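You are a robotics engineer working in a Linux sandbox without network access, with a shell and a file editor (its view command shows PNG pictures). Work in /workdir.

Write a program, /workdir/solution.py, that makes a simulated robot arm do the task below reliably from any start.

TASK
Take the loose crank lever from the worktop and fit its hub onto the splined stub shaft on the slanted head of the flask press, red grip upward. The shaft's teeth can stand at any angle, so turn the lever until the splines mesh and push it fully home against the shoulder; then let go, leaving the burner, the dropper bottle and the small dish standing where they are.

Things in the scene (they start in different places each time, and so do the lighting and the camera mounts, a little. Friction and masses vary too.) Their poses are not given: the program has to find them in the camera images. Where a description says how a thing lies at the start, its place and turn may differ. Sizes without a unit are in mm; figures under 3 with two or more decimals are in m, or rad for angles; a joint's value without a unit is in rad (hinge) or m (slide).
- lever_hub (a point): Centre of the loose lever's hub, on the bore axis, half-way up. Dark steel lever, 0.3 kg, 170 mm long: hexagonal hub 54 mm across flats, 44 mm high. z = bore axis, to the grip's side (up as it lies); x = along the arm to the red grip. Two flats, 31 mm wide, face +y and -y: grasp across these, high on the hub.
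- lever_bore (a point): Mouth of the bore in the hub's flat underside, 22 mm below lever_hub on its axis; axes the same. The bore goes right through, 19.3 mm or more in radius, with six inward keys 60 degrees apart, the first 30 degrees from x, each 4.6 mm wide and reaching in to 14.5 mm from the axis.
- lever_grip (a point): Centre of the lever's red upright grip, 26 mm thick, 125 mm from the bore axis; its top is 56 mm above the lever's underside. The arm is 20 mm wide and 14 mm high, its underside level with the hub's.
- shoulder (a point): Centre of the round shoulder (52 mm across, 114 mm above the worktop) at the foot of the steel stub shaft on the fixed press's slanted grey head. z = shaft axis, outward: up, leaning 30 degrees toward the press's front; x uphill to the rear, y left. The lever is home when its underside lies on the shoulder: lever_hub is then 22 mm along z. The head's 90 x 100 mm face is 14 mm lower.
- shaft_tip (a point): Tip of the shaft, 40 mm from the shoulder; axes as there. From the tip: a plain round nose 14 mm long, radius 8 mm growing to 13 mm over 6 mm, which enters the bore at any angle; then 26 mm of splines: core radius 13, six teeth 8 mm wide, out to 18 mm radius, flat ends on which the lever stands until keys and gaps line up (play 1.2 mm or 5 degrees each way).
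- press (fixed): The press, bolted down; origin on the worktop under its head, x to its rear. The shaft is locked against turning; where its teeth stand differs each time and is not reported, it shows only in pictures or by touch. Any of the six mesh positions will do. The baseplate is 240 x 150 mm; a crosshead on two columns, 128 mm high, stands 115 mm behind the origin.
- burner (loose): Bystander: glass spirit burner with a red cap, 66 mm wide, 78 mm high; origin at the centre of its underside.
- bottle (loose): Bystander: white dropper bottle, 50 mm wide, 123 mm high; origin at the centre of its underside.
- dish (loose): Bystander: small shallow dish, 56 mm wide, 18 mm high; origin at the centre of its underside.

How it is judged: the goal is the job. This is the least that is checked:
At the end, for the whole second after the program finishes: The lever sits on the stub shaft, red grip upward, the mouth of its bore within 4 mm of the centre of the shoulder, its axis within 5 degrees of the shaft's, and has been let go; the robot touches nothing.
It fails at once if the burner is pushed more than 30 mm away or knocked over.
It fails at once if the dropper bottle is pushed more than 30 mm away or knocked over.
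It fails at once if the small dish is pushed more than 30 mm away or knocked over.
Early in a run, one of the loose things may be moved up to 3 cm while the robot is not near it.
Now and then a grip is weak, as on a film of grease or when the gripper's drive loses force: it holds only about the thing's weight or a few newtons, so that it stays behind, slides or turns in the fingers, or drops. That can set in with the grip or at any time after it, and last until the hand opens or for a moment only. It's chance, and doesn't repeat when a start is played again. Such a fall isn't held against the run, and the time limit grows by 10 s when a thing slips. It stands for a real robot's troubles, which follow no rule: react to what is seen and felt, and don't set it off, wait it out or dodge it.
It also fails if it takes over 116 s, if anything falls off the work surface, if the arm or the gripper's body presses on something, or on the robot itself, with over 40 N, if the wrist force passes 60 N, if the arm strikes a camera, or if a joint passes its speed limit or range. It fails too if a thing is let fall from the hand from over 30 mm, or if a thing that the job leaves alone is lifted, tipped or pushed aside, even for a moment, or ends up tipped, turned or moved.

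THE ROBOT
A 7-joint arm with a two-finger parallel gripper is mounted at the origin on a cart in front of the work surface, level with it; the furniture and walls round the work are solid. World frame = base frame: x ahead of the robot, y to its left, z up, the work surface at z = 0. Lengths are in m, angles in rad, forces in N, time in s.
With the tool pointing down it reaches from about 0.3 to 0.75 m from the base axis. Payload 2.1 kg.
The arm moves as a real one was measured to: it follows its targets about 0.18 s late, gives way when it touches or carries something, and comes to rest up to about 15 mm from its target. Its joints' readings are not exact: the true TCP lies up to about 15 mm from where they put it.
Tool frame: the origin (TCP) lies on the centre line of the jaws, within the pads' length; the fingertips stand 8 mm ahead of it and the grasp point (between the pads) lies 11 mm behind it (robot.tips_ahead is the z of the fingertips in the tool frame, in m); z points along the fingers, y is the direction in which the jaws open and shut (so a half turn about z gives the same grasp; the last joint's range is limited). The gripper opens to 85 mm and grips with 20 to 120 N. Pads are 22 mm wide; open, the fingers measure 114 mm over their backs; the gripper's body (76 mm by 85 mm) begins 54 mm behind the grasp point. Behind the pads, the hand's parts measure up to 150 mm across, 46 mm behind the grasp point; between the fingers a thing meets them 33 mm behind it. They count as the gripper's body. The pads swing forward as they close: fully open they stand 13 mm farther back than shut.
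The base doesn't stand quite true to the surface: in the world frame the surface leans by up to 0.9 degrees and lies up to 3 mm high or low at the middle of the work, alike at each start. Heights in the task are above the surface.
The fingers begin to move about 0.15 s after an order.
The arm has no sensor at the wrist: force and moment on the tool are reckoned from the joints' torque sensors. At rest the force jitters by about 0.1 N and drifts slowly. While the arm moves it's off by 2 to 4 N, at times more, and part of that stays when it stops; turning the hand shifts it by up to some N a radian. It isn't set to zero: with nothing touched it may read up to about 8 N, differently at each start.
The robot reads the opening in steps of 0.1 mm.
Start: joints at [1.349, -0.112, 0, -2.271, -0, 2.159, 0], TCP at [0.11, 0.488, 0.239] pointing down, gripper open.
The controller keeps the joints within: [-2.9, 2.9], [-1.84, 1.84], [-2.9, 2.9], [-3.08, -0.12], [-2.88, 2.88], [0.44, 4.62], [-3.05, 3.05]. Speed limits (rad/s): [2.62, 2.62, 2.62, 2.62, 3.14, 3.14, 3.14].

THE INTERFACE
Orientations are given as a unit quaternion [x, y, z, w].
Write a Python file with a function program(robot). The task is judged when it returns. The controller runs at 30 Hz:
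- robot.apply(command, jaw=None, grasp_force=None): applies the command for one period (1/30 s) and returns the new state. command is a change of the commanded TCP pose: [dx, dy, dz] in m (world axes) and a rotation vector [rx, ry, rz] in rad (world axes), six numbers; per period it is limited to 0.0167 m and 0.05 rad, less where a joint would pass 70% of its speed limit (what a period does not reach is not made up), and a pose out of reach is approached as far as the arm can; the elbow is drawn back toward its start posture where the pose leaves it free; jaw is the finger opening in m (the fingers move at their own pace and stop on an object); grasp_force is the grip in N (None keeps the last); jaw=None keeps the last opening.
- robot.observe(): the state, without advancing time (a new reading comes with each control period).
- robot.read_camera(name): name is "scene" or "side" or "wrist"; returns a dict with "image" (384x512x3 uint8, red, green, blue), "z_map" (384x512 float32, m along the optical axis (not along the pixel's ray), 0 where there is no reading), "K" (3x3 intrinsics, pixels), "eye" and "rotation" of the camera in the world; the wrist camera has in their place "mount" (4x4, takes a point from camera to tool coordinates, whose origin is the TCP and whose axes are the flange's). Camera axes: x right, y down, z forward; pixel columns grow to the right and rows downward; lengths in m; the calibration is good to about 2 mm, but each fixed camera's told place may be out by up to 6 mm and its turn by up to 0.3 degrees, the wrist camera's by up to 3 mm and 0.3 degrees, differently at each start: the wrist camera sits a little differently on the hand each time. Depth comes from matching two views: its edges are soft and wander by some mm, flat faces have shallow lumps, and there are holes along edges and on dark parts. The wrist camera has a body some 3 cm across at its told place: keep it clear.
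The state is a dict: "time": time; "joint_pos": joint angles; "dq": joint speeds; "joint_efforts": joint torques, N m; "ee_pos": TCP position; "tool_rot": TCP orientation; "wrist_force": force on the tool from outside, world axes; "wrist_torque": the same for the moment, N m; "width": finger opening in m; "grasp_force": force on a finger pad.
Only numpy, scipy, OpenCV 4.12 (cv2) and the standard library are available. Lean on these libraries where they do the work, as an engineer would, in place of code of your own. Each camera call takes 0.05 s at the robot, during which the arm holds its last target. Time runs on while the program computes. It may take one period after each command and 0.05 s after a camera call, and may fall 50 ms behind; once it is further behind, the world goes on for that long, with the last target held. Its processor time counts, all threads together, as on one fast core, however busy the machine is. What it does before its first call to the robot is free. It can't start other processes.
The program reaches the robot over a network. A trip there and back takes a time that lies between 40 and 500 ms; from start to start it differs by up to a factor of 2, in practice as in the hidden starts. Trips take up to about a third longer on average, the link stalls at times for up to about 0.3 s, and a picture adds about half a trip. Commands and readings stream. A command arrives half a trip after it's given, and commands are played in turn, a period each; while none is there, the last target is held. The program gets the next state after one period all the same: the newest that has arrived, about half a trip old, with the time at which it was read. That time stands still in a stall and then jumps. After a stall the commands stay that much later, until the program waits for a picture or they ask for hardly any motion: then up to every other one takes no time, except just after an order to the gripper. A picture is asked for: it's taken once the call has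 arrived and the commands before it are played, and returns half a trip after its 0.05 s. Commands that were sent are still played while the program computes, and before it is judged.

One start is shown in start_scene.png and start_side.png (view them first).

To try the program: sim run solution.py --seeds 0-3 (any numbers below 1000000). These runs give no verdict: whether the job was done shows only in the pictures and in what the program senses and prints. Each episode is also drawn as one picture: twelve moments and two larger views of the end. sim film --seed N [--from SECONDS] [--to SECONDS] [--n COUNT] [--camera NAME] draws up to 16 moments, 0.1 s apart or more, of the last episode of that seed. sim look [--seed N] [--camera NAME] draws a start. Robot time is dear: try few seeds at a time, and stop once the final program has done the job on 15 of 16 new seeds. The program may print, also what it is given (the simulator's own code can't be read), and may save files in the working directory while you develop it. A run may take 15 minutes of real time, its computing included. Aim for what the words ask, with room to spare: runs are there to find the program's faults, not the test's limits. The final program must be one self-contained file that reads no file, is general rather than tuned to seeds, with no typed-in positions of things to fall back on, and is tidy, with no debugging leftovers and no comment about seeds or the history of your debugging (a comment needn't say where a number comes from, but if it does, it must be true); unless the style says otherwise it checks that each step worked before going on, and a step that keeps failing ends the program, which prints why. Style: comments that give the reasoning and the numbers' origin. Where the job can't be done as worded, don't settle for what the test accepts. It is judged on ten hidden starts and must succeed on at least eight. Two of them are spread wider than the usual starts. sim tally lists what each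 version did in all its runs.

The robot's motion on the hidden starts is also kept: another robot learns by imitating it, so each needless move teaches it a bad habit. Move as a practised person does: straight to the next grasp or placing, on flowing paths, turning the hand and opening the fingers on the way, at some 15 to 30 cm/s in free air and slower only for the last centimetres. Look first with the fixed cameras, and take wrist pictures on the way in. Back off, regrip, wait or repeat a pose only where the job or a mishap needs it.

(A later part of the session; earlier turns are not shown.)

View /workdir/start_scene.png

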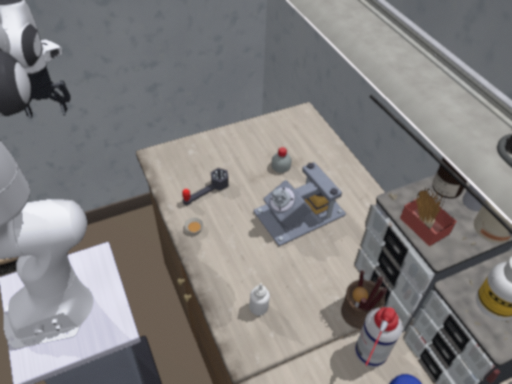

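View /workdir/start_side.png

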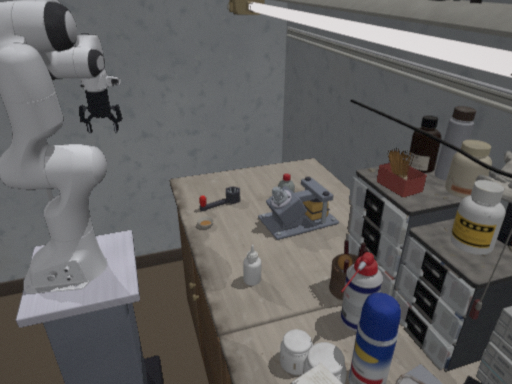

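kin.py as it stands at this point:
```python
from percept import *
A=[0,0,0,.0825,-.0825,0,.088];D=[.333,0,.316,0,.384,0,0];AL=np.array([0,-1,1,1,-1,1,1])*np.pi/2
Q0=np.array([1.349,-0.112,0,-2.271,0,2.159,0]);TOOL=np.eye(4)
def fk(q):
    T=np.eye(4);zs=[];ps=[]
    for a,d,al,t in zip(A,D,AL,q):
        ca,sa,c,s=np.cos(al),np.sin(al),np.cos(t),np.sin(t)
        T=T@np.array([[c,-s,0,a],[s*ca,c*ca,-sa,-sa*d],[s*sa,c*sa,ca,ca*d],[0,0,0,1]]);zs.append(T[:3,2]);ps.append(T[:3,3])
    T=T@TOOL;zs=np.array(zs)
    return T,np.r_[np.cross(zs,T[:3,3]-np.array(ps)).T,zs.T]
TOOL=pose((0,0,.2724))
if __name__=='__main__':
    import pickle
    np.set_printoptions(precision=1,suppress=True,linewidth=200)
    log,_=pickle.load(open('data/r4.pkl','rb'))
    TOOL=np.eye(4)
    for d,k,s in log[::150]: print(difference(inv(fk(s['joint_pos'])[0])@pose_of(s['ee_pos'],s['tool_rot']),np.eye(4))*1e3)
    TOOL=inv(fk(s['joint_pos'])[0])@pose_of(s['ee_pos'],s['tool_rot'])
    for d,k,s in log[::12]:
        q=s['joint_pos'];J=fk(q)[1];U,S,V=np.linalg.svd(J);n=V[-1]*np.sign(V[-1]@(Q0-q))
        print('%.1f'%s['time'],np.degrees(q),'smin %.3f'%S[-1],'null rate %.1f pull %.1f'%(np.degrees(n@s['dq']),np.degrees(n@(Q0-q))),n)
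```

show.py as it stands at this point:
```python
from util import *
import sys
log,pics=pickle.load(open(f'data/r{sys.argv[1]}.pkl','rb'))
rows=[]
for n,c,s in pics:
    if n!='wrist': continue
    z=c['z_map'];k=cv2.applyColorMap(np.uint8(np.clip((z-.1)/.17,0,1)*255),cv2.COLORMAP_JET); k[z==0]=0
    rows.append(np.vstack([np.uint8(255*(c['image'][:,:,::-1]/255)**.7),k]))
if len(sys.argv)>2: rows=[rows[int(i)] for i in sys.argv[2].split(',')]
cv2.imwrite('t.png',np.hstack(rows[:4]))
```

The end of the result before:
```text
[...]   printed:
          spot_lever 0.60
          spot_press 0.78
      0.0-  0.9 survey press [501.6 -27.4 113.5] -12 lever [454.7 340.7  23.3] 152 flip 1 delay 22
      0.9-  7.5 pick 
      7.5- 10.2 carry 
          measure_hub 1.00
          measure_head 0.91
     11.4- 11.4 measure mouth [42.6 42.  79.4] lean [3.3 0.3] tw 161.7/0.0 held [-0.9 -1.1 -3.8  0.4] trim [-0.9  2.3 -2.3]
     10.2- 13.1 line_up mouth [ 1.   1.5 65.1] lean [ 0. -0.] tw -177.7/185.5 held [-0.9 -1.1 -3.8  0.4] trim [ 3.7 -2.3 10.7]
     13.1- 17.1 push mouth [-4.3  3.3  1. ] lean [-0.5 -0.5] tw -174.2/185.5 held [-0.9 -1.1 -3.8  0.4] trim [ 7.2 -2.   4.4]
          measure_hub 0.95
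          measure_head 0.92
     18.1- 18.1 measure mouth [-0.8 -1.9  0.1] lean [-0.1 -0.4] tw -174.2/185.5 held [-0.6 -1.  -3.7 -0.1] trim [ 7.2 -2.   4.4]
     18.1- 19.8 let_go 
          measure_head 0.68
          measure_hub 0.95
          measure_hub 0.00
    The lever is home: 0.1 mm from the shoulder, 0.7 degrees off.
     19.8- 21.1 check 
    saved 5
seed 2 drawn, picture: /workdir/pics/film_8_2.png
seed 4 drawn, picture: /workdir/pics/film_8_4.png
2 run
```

```bash
cd /workdir; cat > cal.py <<'E'
from kin import *
import pickle
np.set_printoptions(precision=2,suppress=True,linewidth=200)
def wv(c,s): return View(c,pose_of(s['ee_pos'],s['tool_rot'])@c['mount'])
d=pickle.load(open('data/g0.pkl','rb'))
v=View(d['scene'],pose_of(d['scene']['eye'],d['scene']['rotation']));top=find_worktop(v.near(.55*X,.45));S,_=spot_press(v,top)
pics=pickle.load(open('data/p0.pkl','rb'))[1][2:]+pickle.load(open('data/p1.pkl','rb'))[1]
obs=[]
for c,s in pics:
    v=wv(c,s);T,a=measure_head(v,S,True);obs.append((s['joint_pos'],c['mount'],inv(v.camera)@T))
def res(x):
    r=[x[:7]/(1*DEG),x[7:10]/.002,x[10:13]/(.2*DEG),x[13:16]/.004,x[16:19]/(.7*DEG)]
    St=S@pose(x[13:16],x[16:19])
    for q,M,C in obs:
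        e=inv(St)@fk(q+x[:7])[0]@M@pose(x[7:10],x[10:13])@C;e=difference(e,np.eye(4));r.append(e/[.0005,.0005,.0005,.003,.003,.02])
    return np.concatenate(r)
f=least_squares(res,np.zeros(19),x_scale=.01);print(f.x[:7]/DEG,f.x[7:10]*1e3,f.x[10:13]/DEG,f.x[13:16]*1e3,f.x[16:]/DEG);print(f.fun[19:].reshape(-1,6).std(0))
for k in (3,4,5,6):
    log,pics=pickle.load(open(f'data/r{k}.pkl','rb'));print(k)
    for n,c,s in pics:
        if n=='wrist':
            v=wv(c,s);t=find_worktop(v.near(s['ee_pos']*[1,1,0],.3));print('  ',t[:2,2]/DEG,np.degrees(s['joint_pos']))
        else:
            v=View(c,pose_of(c['eye'],c['rotation']));print(' ',find_worktop(v.near(.55*X,.45))[:2,2]/DEG)
E
OMP_NUM_THREADS=1 python3 cal.py; python3 show.py 5 0,1,2,3
```

View /workdir/t.png

```text
[-0.05  0.09  0.09 -0.22  1.41 -0.65  0.93] [-2.09 -0.79 -1.22] [0.05 0.14 0.11] [ 1.52 -0.67 -0.67] [-0.04 -0.34  0.42]
[0.42 0.39 0.19 0.39 0.61 0.32]
3
  [ 0.72 -0.53]
   [-0.99 -0.15] [  54.47   10.85  -11.05 -132.98    4.08  143.04   29.49]
   [-0.4   1.38] [  12.21   -5.94  -14.17 -139.12  -21.88  160.3    32.36]
   [0.24 0.82] [  -1.8     3.61   -9.11 -140.81  -82.68  179.77   64.41]
   [0.49 0.97] [ -18.93    5.95   10.48 -137.15  -98.7   176.07   96.03]
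   [0.18 0.9 ] [ -15.68   -4.37    7.21 -146.66  -71.69  177.03   70.07]
4
  [ 0.72 -0.53]
   [-1.  -0.1] [  54.51   10.84  -11.05 -132.98    4.07  143.02   29.49]
   [-0.39  1.32] [  12.51   -4.74  -14.55 -139.14  -21.55  160.89   32.23]
   [-0.25  1.01] [   1.5    -1.2    -6.99 -145.21  -40.11  172.64   27.85]
   [-0.06  0.78] [   9.97    8.98  -17.45 -139.13  -52.38  178.01   38.84]
   [-0.2   1.01] [  11.11   -2.13  -15.74 -144.38  -42.38  171.97   29.77]
5
  [ 0.6 -0.2]
   [-0.88 -0.13] [  40.05   23.14   -9.88 -113.53   21.44  125.27   44.17]
   [-0.72  1.22] [  10.96  -13.19   -9.69 -143.16   -2.53  143.7    30.08]
   [-0.42  0.78] [  -2.74   -3.94   -0.55 -150.63  -13.86  162.21   13.43]
   [-0.39  0.94] [  -2.65  -16.62    0.89 -153.25  -11.05  152.08   12.52]
6
  [ 0.45 -0.56]
   [-0.67 -0.31] [  44.76   13.03  -13.48 -127.26    4.91  124.27   -0.82]
   [-0.3   1.03] [   0.49  -24.7   -17.3  -151.42  -10.54  140.05    3.01]
   [-0.21  0.8 ] [ -14.22  -12.35   -3.37 -159.39   -3.96  162.72   -9.97]
   [-0.07  0.94] [ -15.53  -27.01   -2.13 -161.1    -3.5   149.38   -9.97]
```

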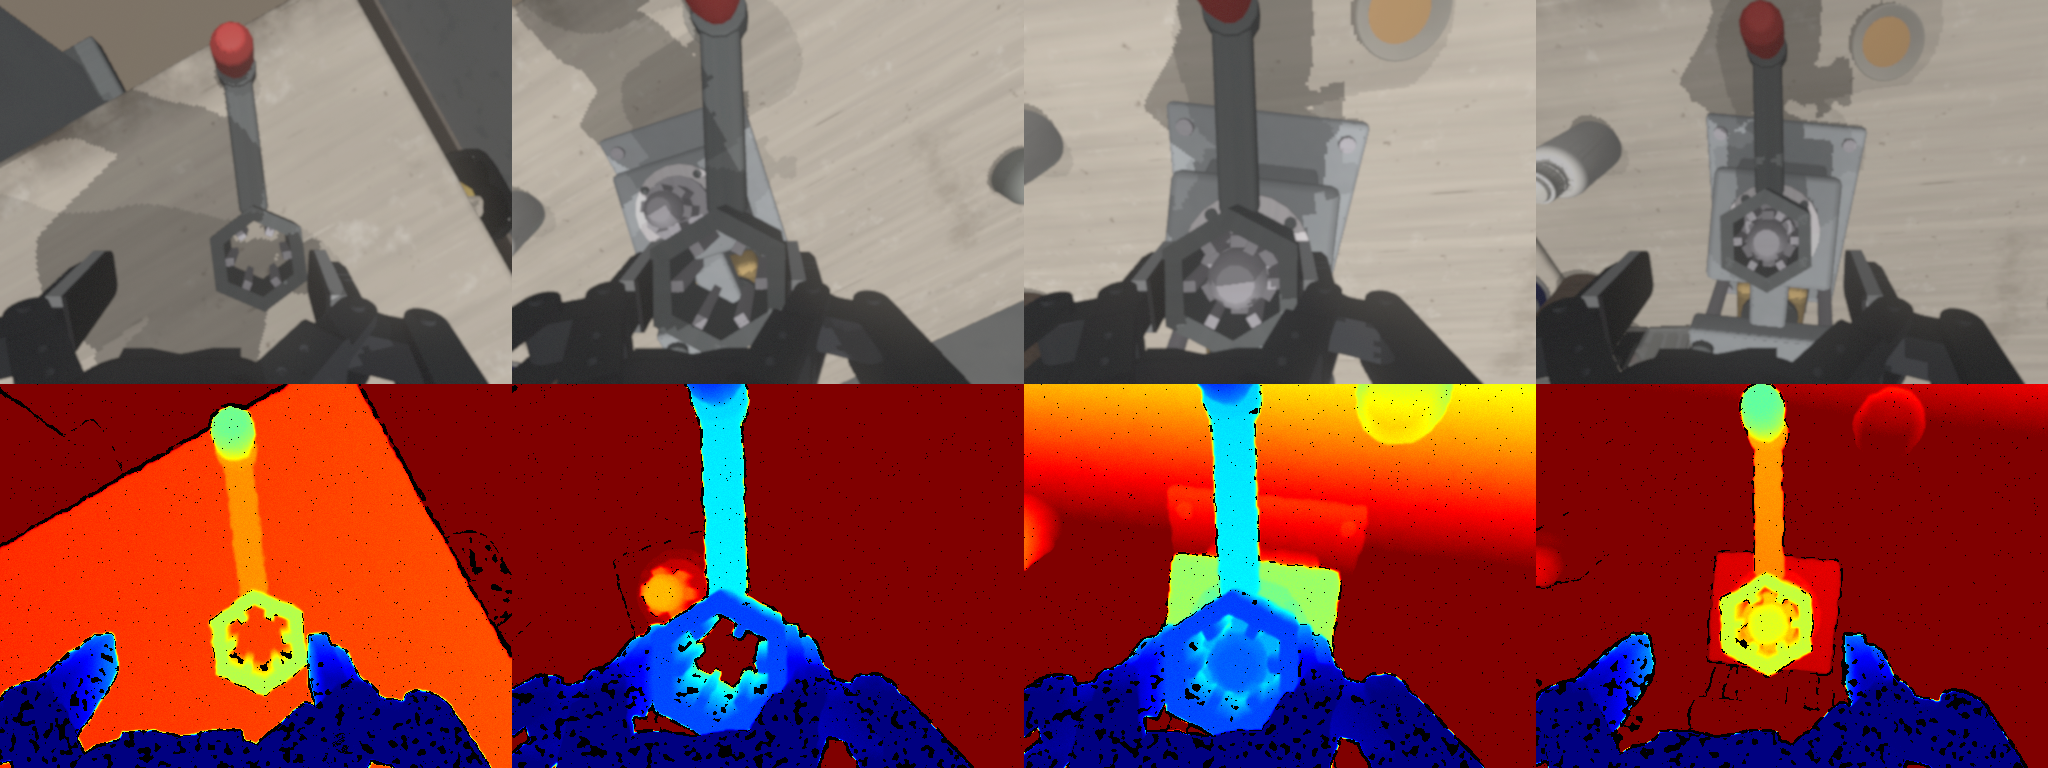

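```bash
cd /workdir; cat > cal2.py <<'E'
from kin import *
import pickle,sys
np.set_printoptions(precision=1,suppress=True,linewidth=200)
off=np.array([-0.05,0.09,0.09,-0.22,1.41,-0.65,0.93])*DEG
for k in sys.argv[1:]:
    log,pics=pickle.load(open(f'data/r{k}.pkl','rb'));notes=pickle.load(open(f'notes/r{k}.pkl','rb'))
    c=pics[0][1];top=find_worktop(View(c,pose_of(c['eye'],c['rotation'])).near(.55*X,.45))
    _,c,s=pics[2];T0=pose_of(s['ee_pos'],s['tool_rot']);v=View(c,T0@c['mount']);t=find_worktop(v.near(s['ee_pos']*[1,1,0],.3))
    delta=np.cross(t[:3,2],top[:3,2]);q0=s['joint_pos']
    rows=[(n,l[2]) for n,l in zip(notes,log) if n[0]=='push']
    for H in(.04,.026,0):
        n,s=min(rows,key=lambda r:abs((inv(r[0][3])@pose_of(r[1]['ee_pos'],r[1]['tool_rot'])@r[0][4])[2,3]-.022-H));S,held=n[3],n[4]
        St=fk(q0+off)[0]@inv(T0)@S;q=s['joint_pos'];Sb=fk(q)[0]@inv(fk(q+off)[0])@St
        m=(T0@held@pose(-HUB_HALF*Z))[:3,3]
        print(k,H,'model drift',into(S,out_of(Sb,H*Z))[:2]*1e3,'delta rule',(np.cross(delta,out_of(S,H*Z)-m)@S[:3,:3])[:2]*1e3,'mouth',(inv(S)@fk(q)[0]@held)[:2,3]*1e3,delta/DEG)
    for i,(n,l) in enumerate(zip(notes,log)):
        if n[0] in('measure','push') and i%4==0 and n[5] is not None:
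            s=l[2];f=lambda T:(inv(n[3])@T@n[4]@pose(-HUB_HALF*Z))[:3,3]*1e3
            print(n[0],'%.2f'%s['time'],f(n[1]),f(pose_of(s['ee_pos'],s['tool_rot'])),n[2][:3]@n[3][:3,:3]*1e3,s['wrist_force']@n[3][:3,:3])
E
python3 cal2.py 5 6
```

```text
5 0.04 model drift [-2.8  3.8] delta rule [-1.5  1.1] mouth [-7.9 -0.9] [ 1.4  1.3 -0. ]
5 0.026 model drift [-3.  4.] delta rule [-1.9  1.4] mouth [-4.7  2. ] [ 1.4  1.3 -0. ]
5 0 model drift [-3.6  4.3] delta rule [-2.6  1.8] mouth [-4.6  3.1] [ 1.4  1.3 -0. ]
measure 11.63 [48.2 36.5 92. ] [42.6 41.8 79.4] [0.  1.3 0.1] [-5.   5.3 -2.8]
measure 11.77 [44.8 33.9 91.3] [42.6 41.8 79.4] [ 1.4 -0.1  3.6] [-4.7  5.3 -2.9]
measure 11.78 [35.9 27.1 88.7] [42.7 41.8 79.4] [ 2.3 -1.1  5.9] [-4.8  5.4 -3. ]
measure 11.91 [23.5 17.7 83.6] [42.7 41.8 79.4] [ 2.9 -1.7  7.4] [-4.7  5.4 -3. ]
measure 12.16 [11.8  8.8 75.4] [42.6 41.8 79.4] [ 3.3 -2.1  8.4] [-4.6  5.4 -3.1]
measure 12.30 [ 3.7  2.7 64.3] [43.1 41.7 79.7] [ 3.5 -2.4  9.1] [-4.   4.8 -3.7]
measure 12.38 [ 0.6  0.4 54.3] [43.6 41.1 80.6] [ 3.6 -2.5  9.3] [-4.4  5.8 -2.4]
measure 12.52 [ 0.   0.  48.6] [42.4 37.1 82.4] [ 3.6 -2.7  9.9] [-4.   6.2 -3.5]
measure 12.71 [ 0.  0. 47.] [31.4 24.8 81.5] [ 3.5 -2.7 10.2] [-4.4  3.9 -2.4]
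measure 12.85 [ 0.  0. 47.] [20.8 16.  78. ] [ 3.5 -2.6 10.4] [-5.6  4.1 -2.5]
measure 12.92 [ 0.  0. 47.] [15.8 11.8 75.2] [ 3.5 -2.5 10.6] [-5.2  4.2 -1.1]
measure 13.04 [ 0.  0. 47.] [ 6.4  4.9 69. ] [ 3.6 -2.4 10.7] [-5.4  4.3 -2.7]
push 13.20 [ 0.   0.  46.9] [-1.4  0.3 62.4] [ 4.  -2.2 10.5] [-5.2  5.  -1.6]
push 13.31 [ 0.   0.  44.5] [-3.4 -0.2 58.4] [ 5.1 -1.9 10.1] [-5.2  4.3 -1.6]
push 13.44 [ 0.   0.  40.5] [-4.   0.  55.1] [ 6.1 -1.8  9.3] [-6.3  4.3 -2.4]
push 13.65 [ 0.   0.  36.5] [-3.8  0.  54.2] [ 6.7 -2.1  7.6] [-5.9  4.4 -2. ]
push 13.73 [ 0.   0.  32.5] [-3.7 -0.1 54.3] [ 7.  -2.2  6.2] [-5.7  4.5 -2.3]
push 13.92 [ 0.   0.  32.3] [-3.4 -0.3 54.4] [ 7.1 -2.2  5.2] [-5.6  4.4 -2.6]
push 14.05 [ 0.   0.  32.3] [-3.2 -0.5 54.3] [ 7.1 -2.1  4.6] [-5.5  4.  -2. ]
push 14.18 [ 0.   0.  31.4] [-3.4 -0.5 52.8] [ 7.1 -2.   4.3] [-5.8  4.3 -2.3]
push 14.31 [ 0.   0.  28.4] [-4.5 -0.5 49.2] [ 7.2 -2.   4.4] [-6.   4.6 -1.5]
push 14.45 [ 0.  -0.  24.4] [-6.5 -0.7 43.6] [ 7.2 -2.   4.4] [-5.4  3.7 -2.2]
push 14.58 [ 0.   0.  20.4] [-7.8 -0.8 38.7] [ 7.2 -2.   4.4] [-4.8  3.9 -0.1]
push 14.70 [ 0.   0.  16.4] [-6.4 -0.2 37.1] [ 7.2 -2.   4.4] [-6.   4.  -1.6]
push 14.82 [ 0.   0.  14.6] [-5.7 -0.2 36.5] [ 7.2 -2.   4.4] [-5.6  3.6 -1.6]
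push 14.95 [ 0.   0.  14.1] [-5.3 -0.4 35.9] [ 7.2 -2.   4.4] [-6.   3.4 -1.6]
push 15.10 [ 0.   0.  12.9] [-4.7  0.7 34.4] [ 7.2 -2.   4.4] [-5.9  3.8 -0.2]
push 15.26 [ 0.   0.  10.3] [-4.3  2.  30.9] [ 7.2 -2.   4.4] [-5.5  4.7 -2.7]
push 15.38 [0.  0.  6.3] [-4.4  2.1 26.4] [ 7.2 -2.   4.4] [-5.5  5.9 -0.2]
push 15.51 [0.  0.  2.3] [-4.2  2.6 22.7] [ 7.2 -2.   4.4] [-5.5  5.  -2.5]
push 15.62 [ 0.   0.  -1.1] [-4.2  2.8 20.3] [ 7.2 -2.   4.4] [-5.2  5.7 -1.1]
push 15.75 [ 0.  0. -3.] [-4.2  2.8 18.8] [ 7.2 -2.   4.4] [-5.3  6.  -1. ]
push 15.90 [ 0.  0. -4.] [-4.2  2.9 17.7] [ 7.2 -2.   4.4] [-5.3  5.2 -0.5]
push 15.98 [ 0.  -0.  -5.1] [-4.2  2.9 16.7] [ 7.2 -2.   4.4] [-6.7  5.7 -1.7]
push 16.14 [-0.  -0.  -7.7] [-4.3  3.  13.4] [ 7.2 -2.   4.4] [-6.2  4.8 -0.2]
push 16.32 [  0.   -0.  -11.6] [-4.4  3.1  8.2] [ 7.2 -2.   4.4] [-5.4  4.4 -1.5]
push 16.43 [  0.    0.  -15.6] [-4.5  3.2  5. ] [ 7.2 -2.   4.4] [-5.2  5.5 -0.5]
push 16.56 [  0.   -0.  -17.6] [-4.5  3.3  2.6] [ 7.2 -2.   4.4] [-5.5  6.4 -1.5]
push 16.69 [  0.   -0.  -17.6] [-4.5  3.3  1.1] [ 7.2 -2.   4.4] [-4.9  5.3  4.3]
push 16.86 [  0.   -0.  -17.6] [-4.4  3.3  1.1] [ 7.2 -2.   4.4] [-6.2  5.1  3.1]
push 16.98 [  0.   -0.  -17.6] [-4.4  3.3  1.1] [ 7.2 -2.   4.4] [-6.2  5.   5.8]
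6 0.04 model drift [-1.1  3.8] delta rule [-0.9  1.5] mouth [-1.8  0.2] [ 1.6  0.7 -0. ]
6 0.026 model drift [-1.2  4.1] delta rule [-1.1  1.8] mouth [-1.6  2.6] [ 1.6  0.7 -0. ]
6 0 model drift [-1.5  4.7] delta rule [-1.6  2.3] mouth [-1.5  3.4] [ 1.6  0.7 -0. ]
measure 11.10 [50.3  8.  90.3] [45.5  8.5 81.3] [-0.8  2.6  2.5] [-5.1 -2.7 -5.9]
measure 11.18 [42.4  6.7 88.7] [45.5  8.6 81.3] [0.5 2.4 4.6] [-5.  -2.7 -5.8]
measure 11.29 [28.5  4.5 84.3] [45.5  8.6 81.3] [1.3 2.2 6. ] [-5.  -2.7 -5.7]
measure 11.43 [13.8  2.2 76. ] [45.4  8.6 81.3] [1.9 2.1 6.8] [-5.1 -2.7 -5.7]
measure 11.65 [ 4.1  0.7 64.5] [46.   8.7 81.5] [2.2 2.  7.4] [-5.1 -2.4 -5.9]
measure 11.77 [ 0.6  0.1 54.3] [46.4  8.3 82.4] [2.3 2.  7.6] [-4.  -1.9 -5.3]
measure 11.92 [ 0.   0.  48.6] [42.6  7.1 82.9] [2.5 2.1 8.1] [-3.1 -2.5 -4.7]
measure 12.05 [ 0.  0. 47.] [32.3  6.2 80.7] [2.4 2.1 8.7] [-4.  -2.  -5.1]
measure 12.18 [ 0.  0. 47.] [19.5  5.8 76.2] [2.6 1.9 9.1] [-3.8 -1.3 -4.3]
measure 12.28 [ 0.  0. 47.] [12.1  5.9 72. ] [2.7 1.6 9.4] [-3.6 -2.3 -4.5]
measure 12.43 [ 0.  0. 47.] [ 2.8  6.5 65.2] [2.9 1.  9.6] [-5.3 -2.5 -4.8]
measure 12.54 [ 0.  0. 47.] [-1.3  7.2 60.6] [ 3.6 -0.   9.5] [-5.3 -2.2 -4.5]
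measure 12.68 [ 0.  0. 47.] [-3.   7.4 56.1] [ 4.6 -1.4  9.2] [-5.1 -2.7 -3.5]
measure 12.82 [ 0.  0. 47.] [-3.2  6.8 53.7] [ 5.1 -2.4  7.6] [-5.5 -2.3 -3.8]
measure 12.97 [ 0.  0. 47.] [-2.8  6.2 53.6] [ 5.4 -3.   6. ] [-5.6 -1.8 -4.3]
measure 13.10 [ 0.  0. 47.] [-2.5  5.6 53.8] [ 5.4 -3.3  4.9] [-4.9 -2.  -4.7]
measure 13.25 [ 0.  0. 47.] [-2.3  4.8 54.1] [ 5.5 -3.4  4.1] [-5.5 -1.8 -4.1]
measure 13.38 [ 0.  0. 47.] [-2.2  4.  54.3] [ 5.5 -3.4  3.6] [-5.5 -2.3 -4.6]
measure 13.49 [ 0.  0. 47.] [-2.3  3.3 54.3] [ 5.6 -3.4  3.2] [-5.5 -1.4 -4.3]
measure 13.55 [ 0.  0. 47.] [-2.6  2.9 54. ] [ 6.  -3.4  2.9] [-5.7 -1.4 -4.2]
measure 13.68 [ 0.  0. 47.] [-3.   2.2 52.9] [ 6.6 -3.7  2.6] [-4.3 -0.5 -5.5]
measure 13.89 [ 0.  0. 47.] [-3.9  1.3 50.6] [ 7.4 -3.9  2.5] [-4.5 -1.6 -4.7]
measure 14.01 [ 0.  0. 47.] [-4.2  0.9 49.8] [ 8.1 -4.   2.4] [-5.7 -1.8 -5.2]
measure 14.13 [ 0.  0. 47.] [-4.5  0.6 49.2] [ 8.7 -4.1  2.3] [-4.8 -1.  -4.6]
measure 14.30 [ 0.  0. 47.] [-4.6  0.1 48.8] [ 9.2 -4.   2.1] [-4.8 -0.7 -4.5]
measure 14.44 [ 0.  0. 47.] [-4.8 -0.3 48.6] [ 9.6 -3.8  2. ] [-4.8 -1.  -4.4]
measure 14.57 [ 0.  0. 47.] [-4.9 -0.7 48.4] [10.  -3.5  1.8] [-4.6 -0.8 -4.3]
push 14.69 [ 0.   0.  46.2] [-5.1 -1.  48.4] [10.4 -3.3  1.7] [-4.5 -0.9 -4.9]
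push 14.85 [ 0.   0.  42.5] [-4.7 -1.1 48.3] [10.9 -3.2  1.5] [-5.1 -1.2 -4.9]
push 14.97 [ 0.  -0.  38.5] [-4.1 -1.1 48.3] [11.4 -3.1  1.4] [-5.1 -1.  -4.7]
push 15.12 [ 0.   0.  34.5] [-3.5 -1.  48.1] [11.7 -3.1  1.3] [-6.5 -1.2 -4.1]
push 15.24 [ 0.   0.  30.5] [-3.1 -0.7 48. ] [11.9 -3.2  1.2] [-5.8 -1.5 -4.3]
push 15.38 [ 0.   0.  26.5] [-2.8 -0.5 47.7] [11.9 -3.2  1.2] [-5.4 -1.1 -4.4]
push 15.51 [ 0.  0. 25.] [-2.2 -0.2 46.6] [11.9 -3.2  1.2] [-5.6 -0.9 -3.1]
push 15.65 [ 0.  -0.  22.4] [-1.9  0.1 43.5] [11.9 -3.2  1.2] [-6.1 -1.8 -4. ]
push 15.78 [ 0.   0.  18.5] [-1.8  0.2 39.7] [11.9 -3.2  1.2] [-5.7 -1.9 -4.4]
push 15.91 [ 0.  -0.  14.7] [-1.7  0.2 35.4] [11.9 -3.2  1.2] [-5.4 -1.2 -3.4]
push 15.97 [ 0.   0.  12.6] [-1.6  0.7 33.7] [11.9 -3.2  1.2] [-5.   0.2  0.3]
push 16.17 [0.  0.  9.4] [-1.3  2.5 28.8] [11.9 -3.2  1.2] [-4.7 -1.1 -4.1]
push 16.26 [ 0.  -0.   5.4] [-1.6  2.6 26.8] [11.9 -3.2  1.2] [-5.3 -1.4 -4.6]
push 16.39 [0.  0.  2.8] [-1.6  2.7 24.1] [11.9 -3.2  1.2] [-5.8 -1.2 -4.4]
push 16.57 [ 0.   0.  -0.6] [-1.5  2.8 20. ] [11.9 -3.2  1.2] [-5.6 -0.  -2.9]
push 16.72 [ 0.  -0.  -4.6] [-1.7  3.  16. ] [11.9 -3.2  1.2] [-5.2 -1.3 -4.5]
push 16.79 [ 0.   0.  -7.6] [-1.7  3.  14.4] [11.9 -3.2  1.2] [-5.6 -1.5 -4.3]
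push 16.97 [ 0.  -0.  -8.6] [-1.6  3.1 10.6] [11.9 -3.2  1.2] [-5.1 -1.  -4.2]
push 17.10 [  0.    0.  -12.6] [-1.6  3.2  7.5] [11.9 -3.2  1.2] [-5.5 -0.1 -3.7]
push 17.15 [  0.    0.  -14.9] [-1.6  3.3  6.3] [11.9 -3.2  1.2] [-6.5 -0.6 -4. ]
push 17.38 [  0.   -0.  -17.6] [-1.6  3.4  1.1] [11.9 -3.2  1.2] [-5.7 -0.8 -3.5]
push 17.48 [  0.   -0.  -17.6] [-1.2  3.4 -0.5] [11.9 -3.2  1.2] [-8.6 -0.9  3.5]
push 17.61 [  0.   -0.  -17.6] [-1.3  3.4 -0.5] [11.9 -3.2  1.2] [-7.6 -0.5  3.9]
push 17.78 [  0.   -0.  -17.6] [-1.3  3.4 -0.5] [11.9 -3.2  1.2] [-7.5 -0.5  7.3]
```

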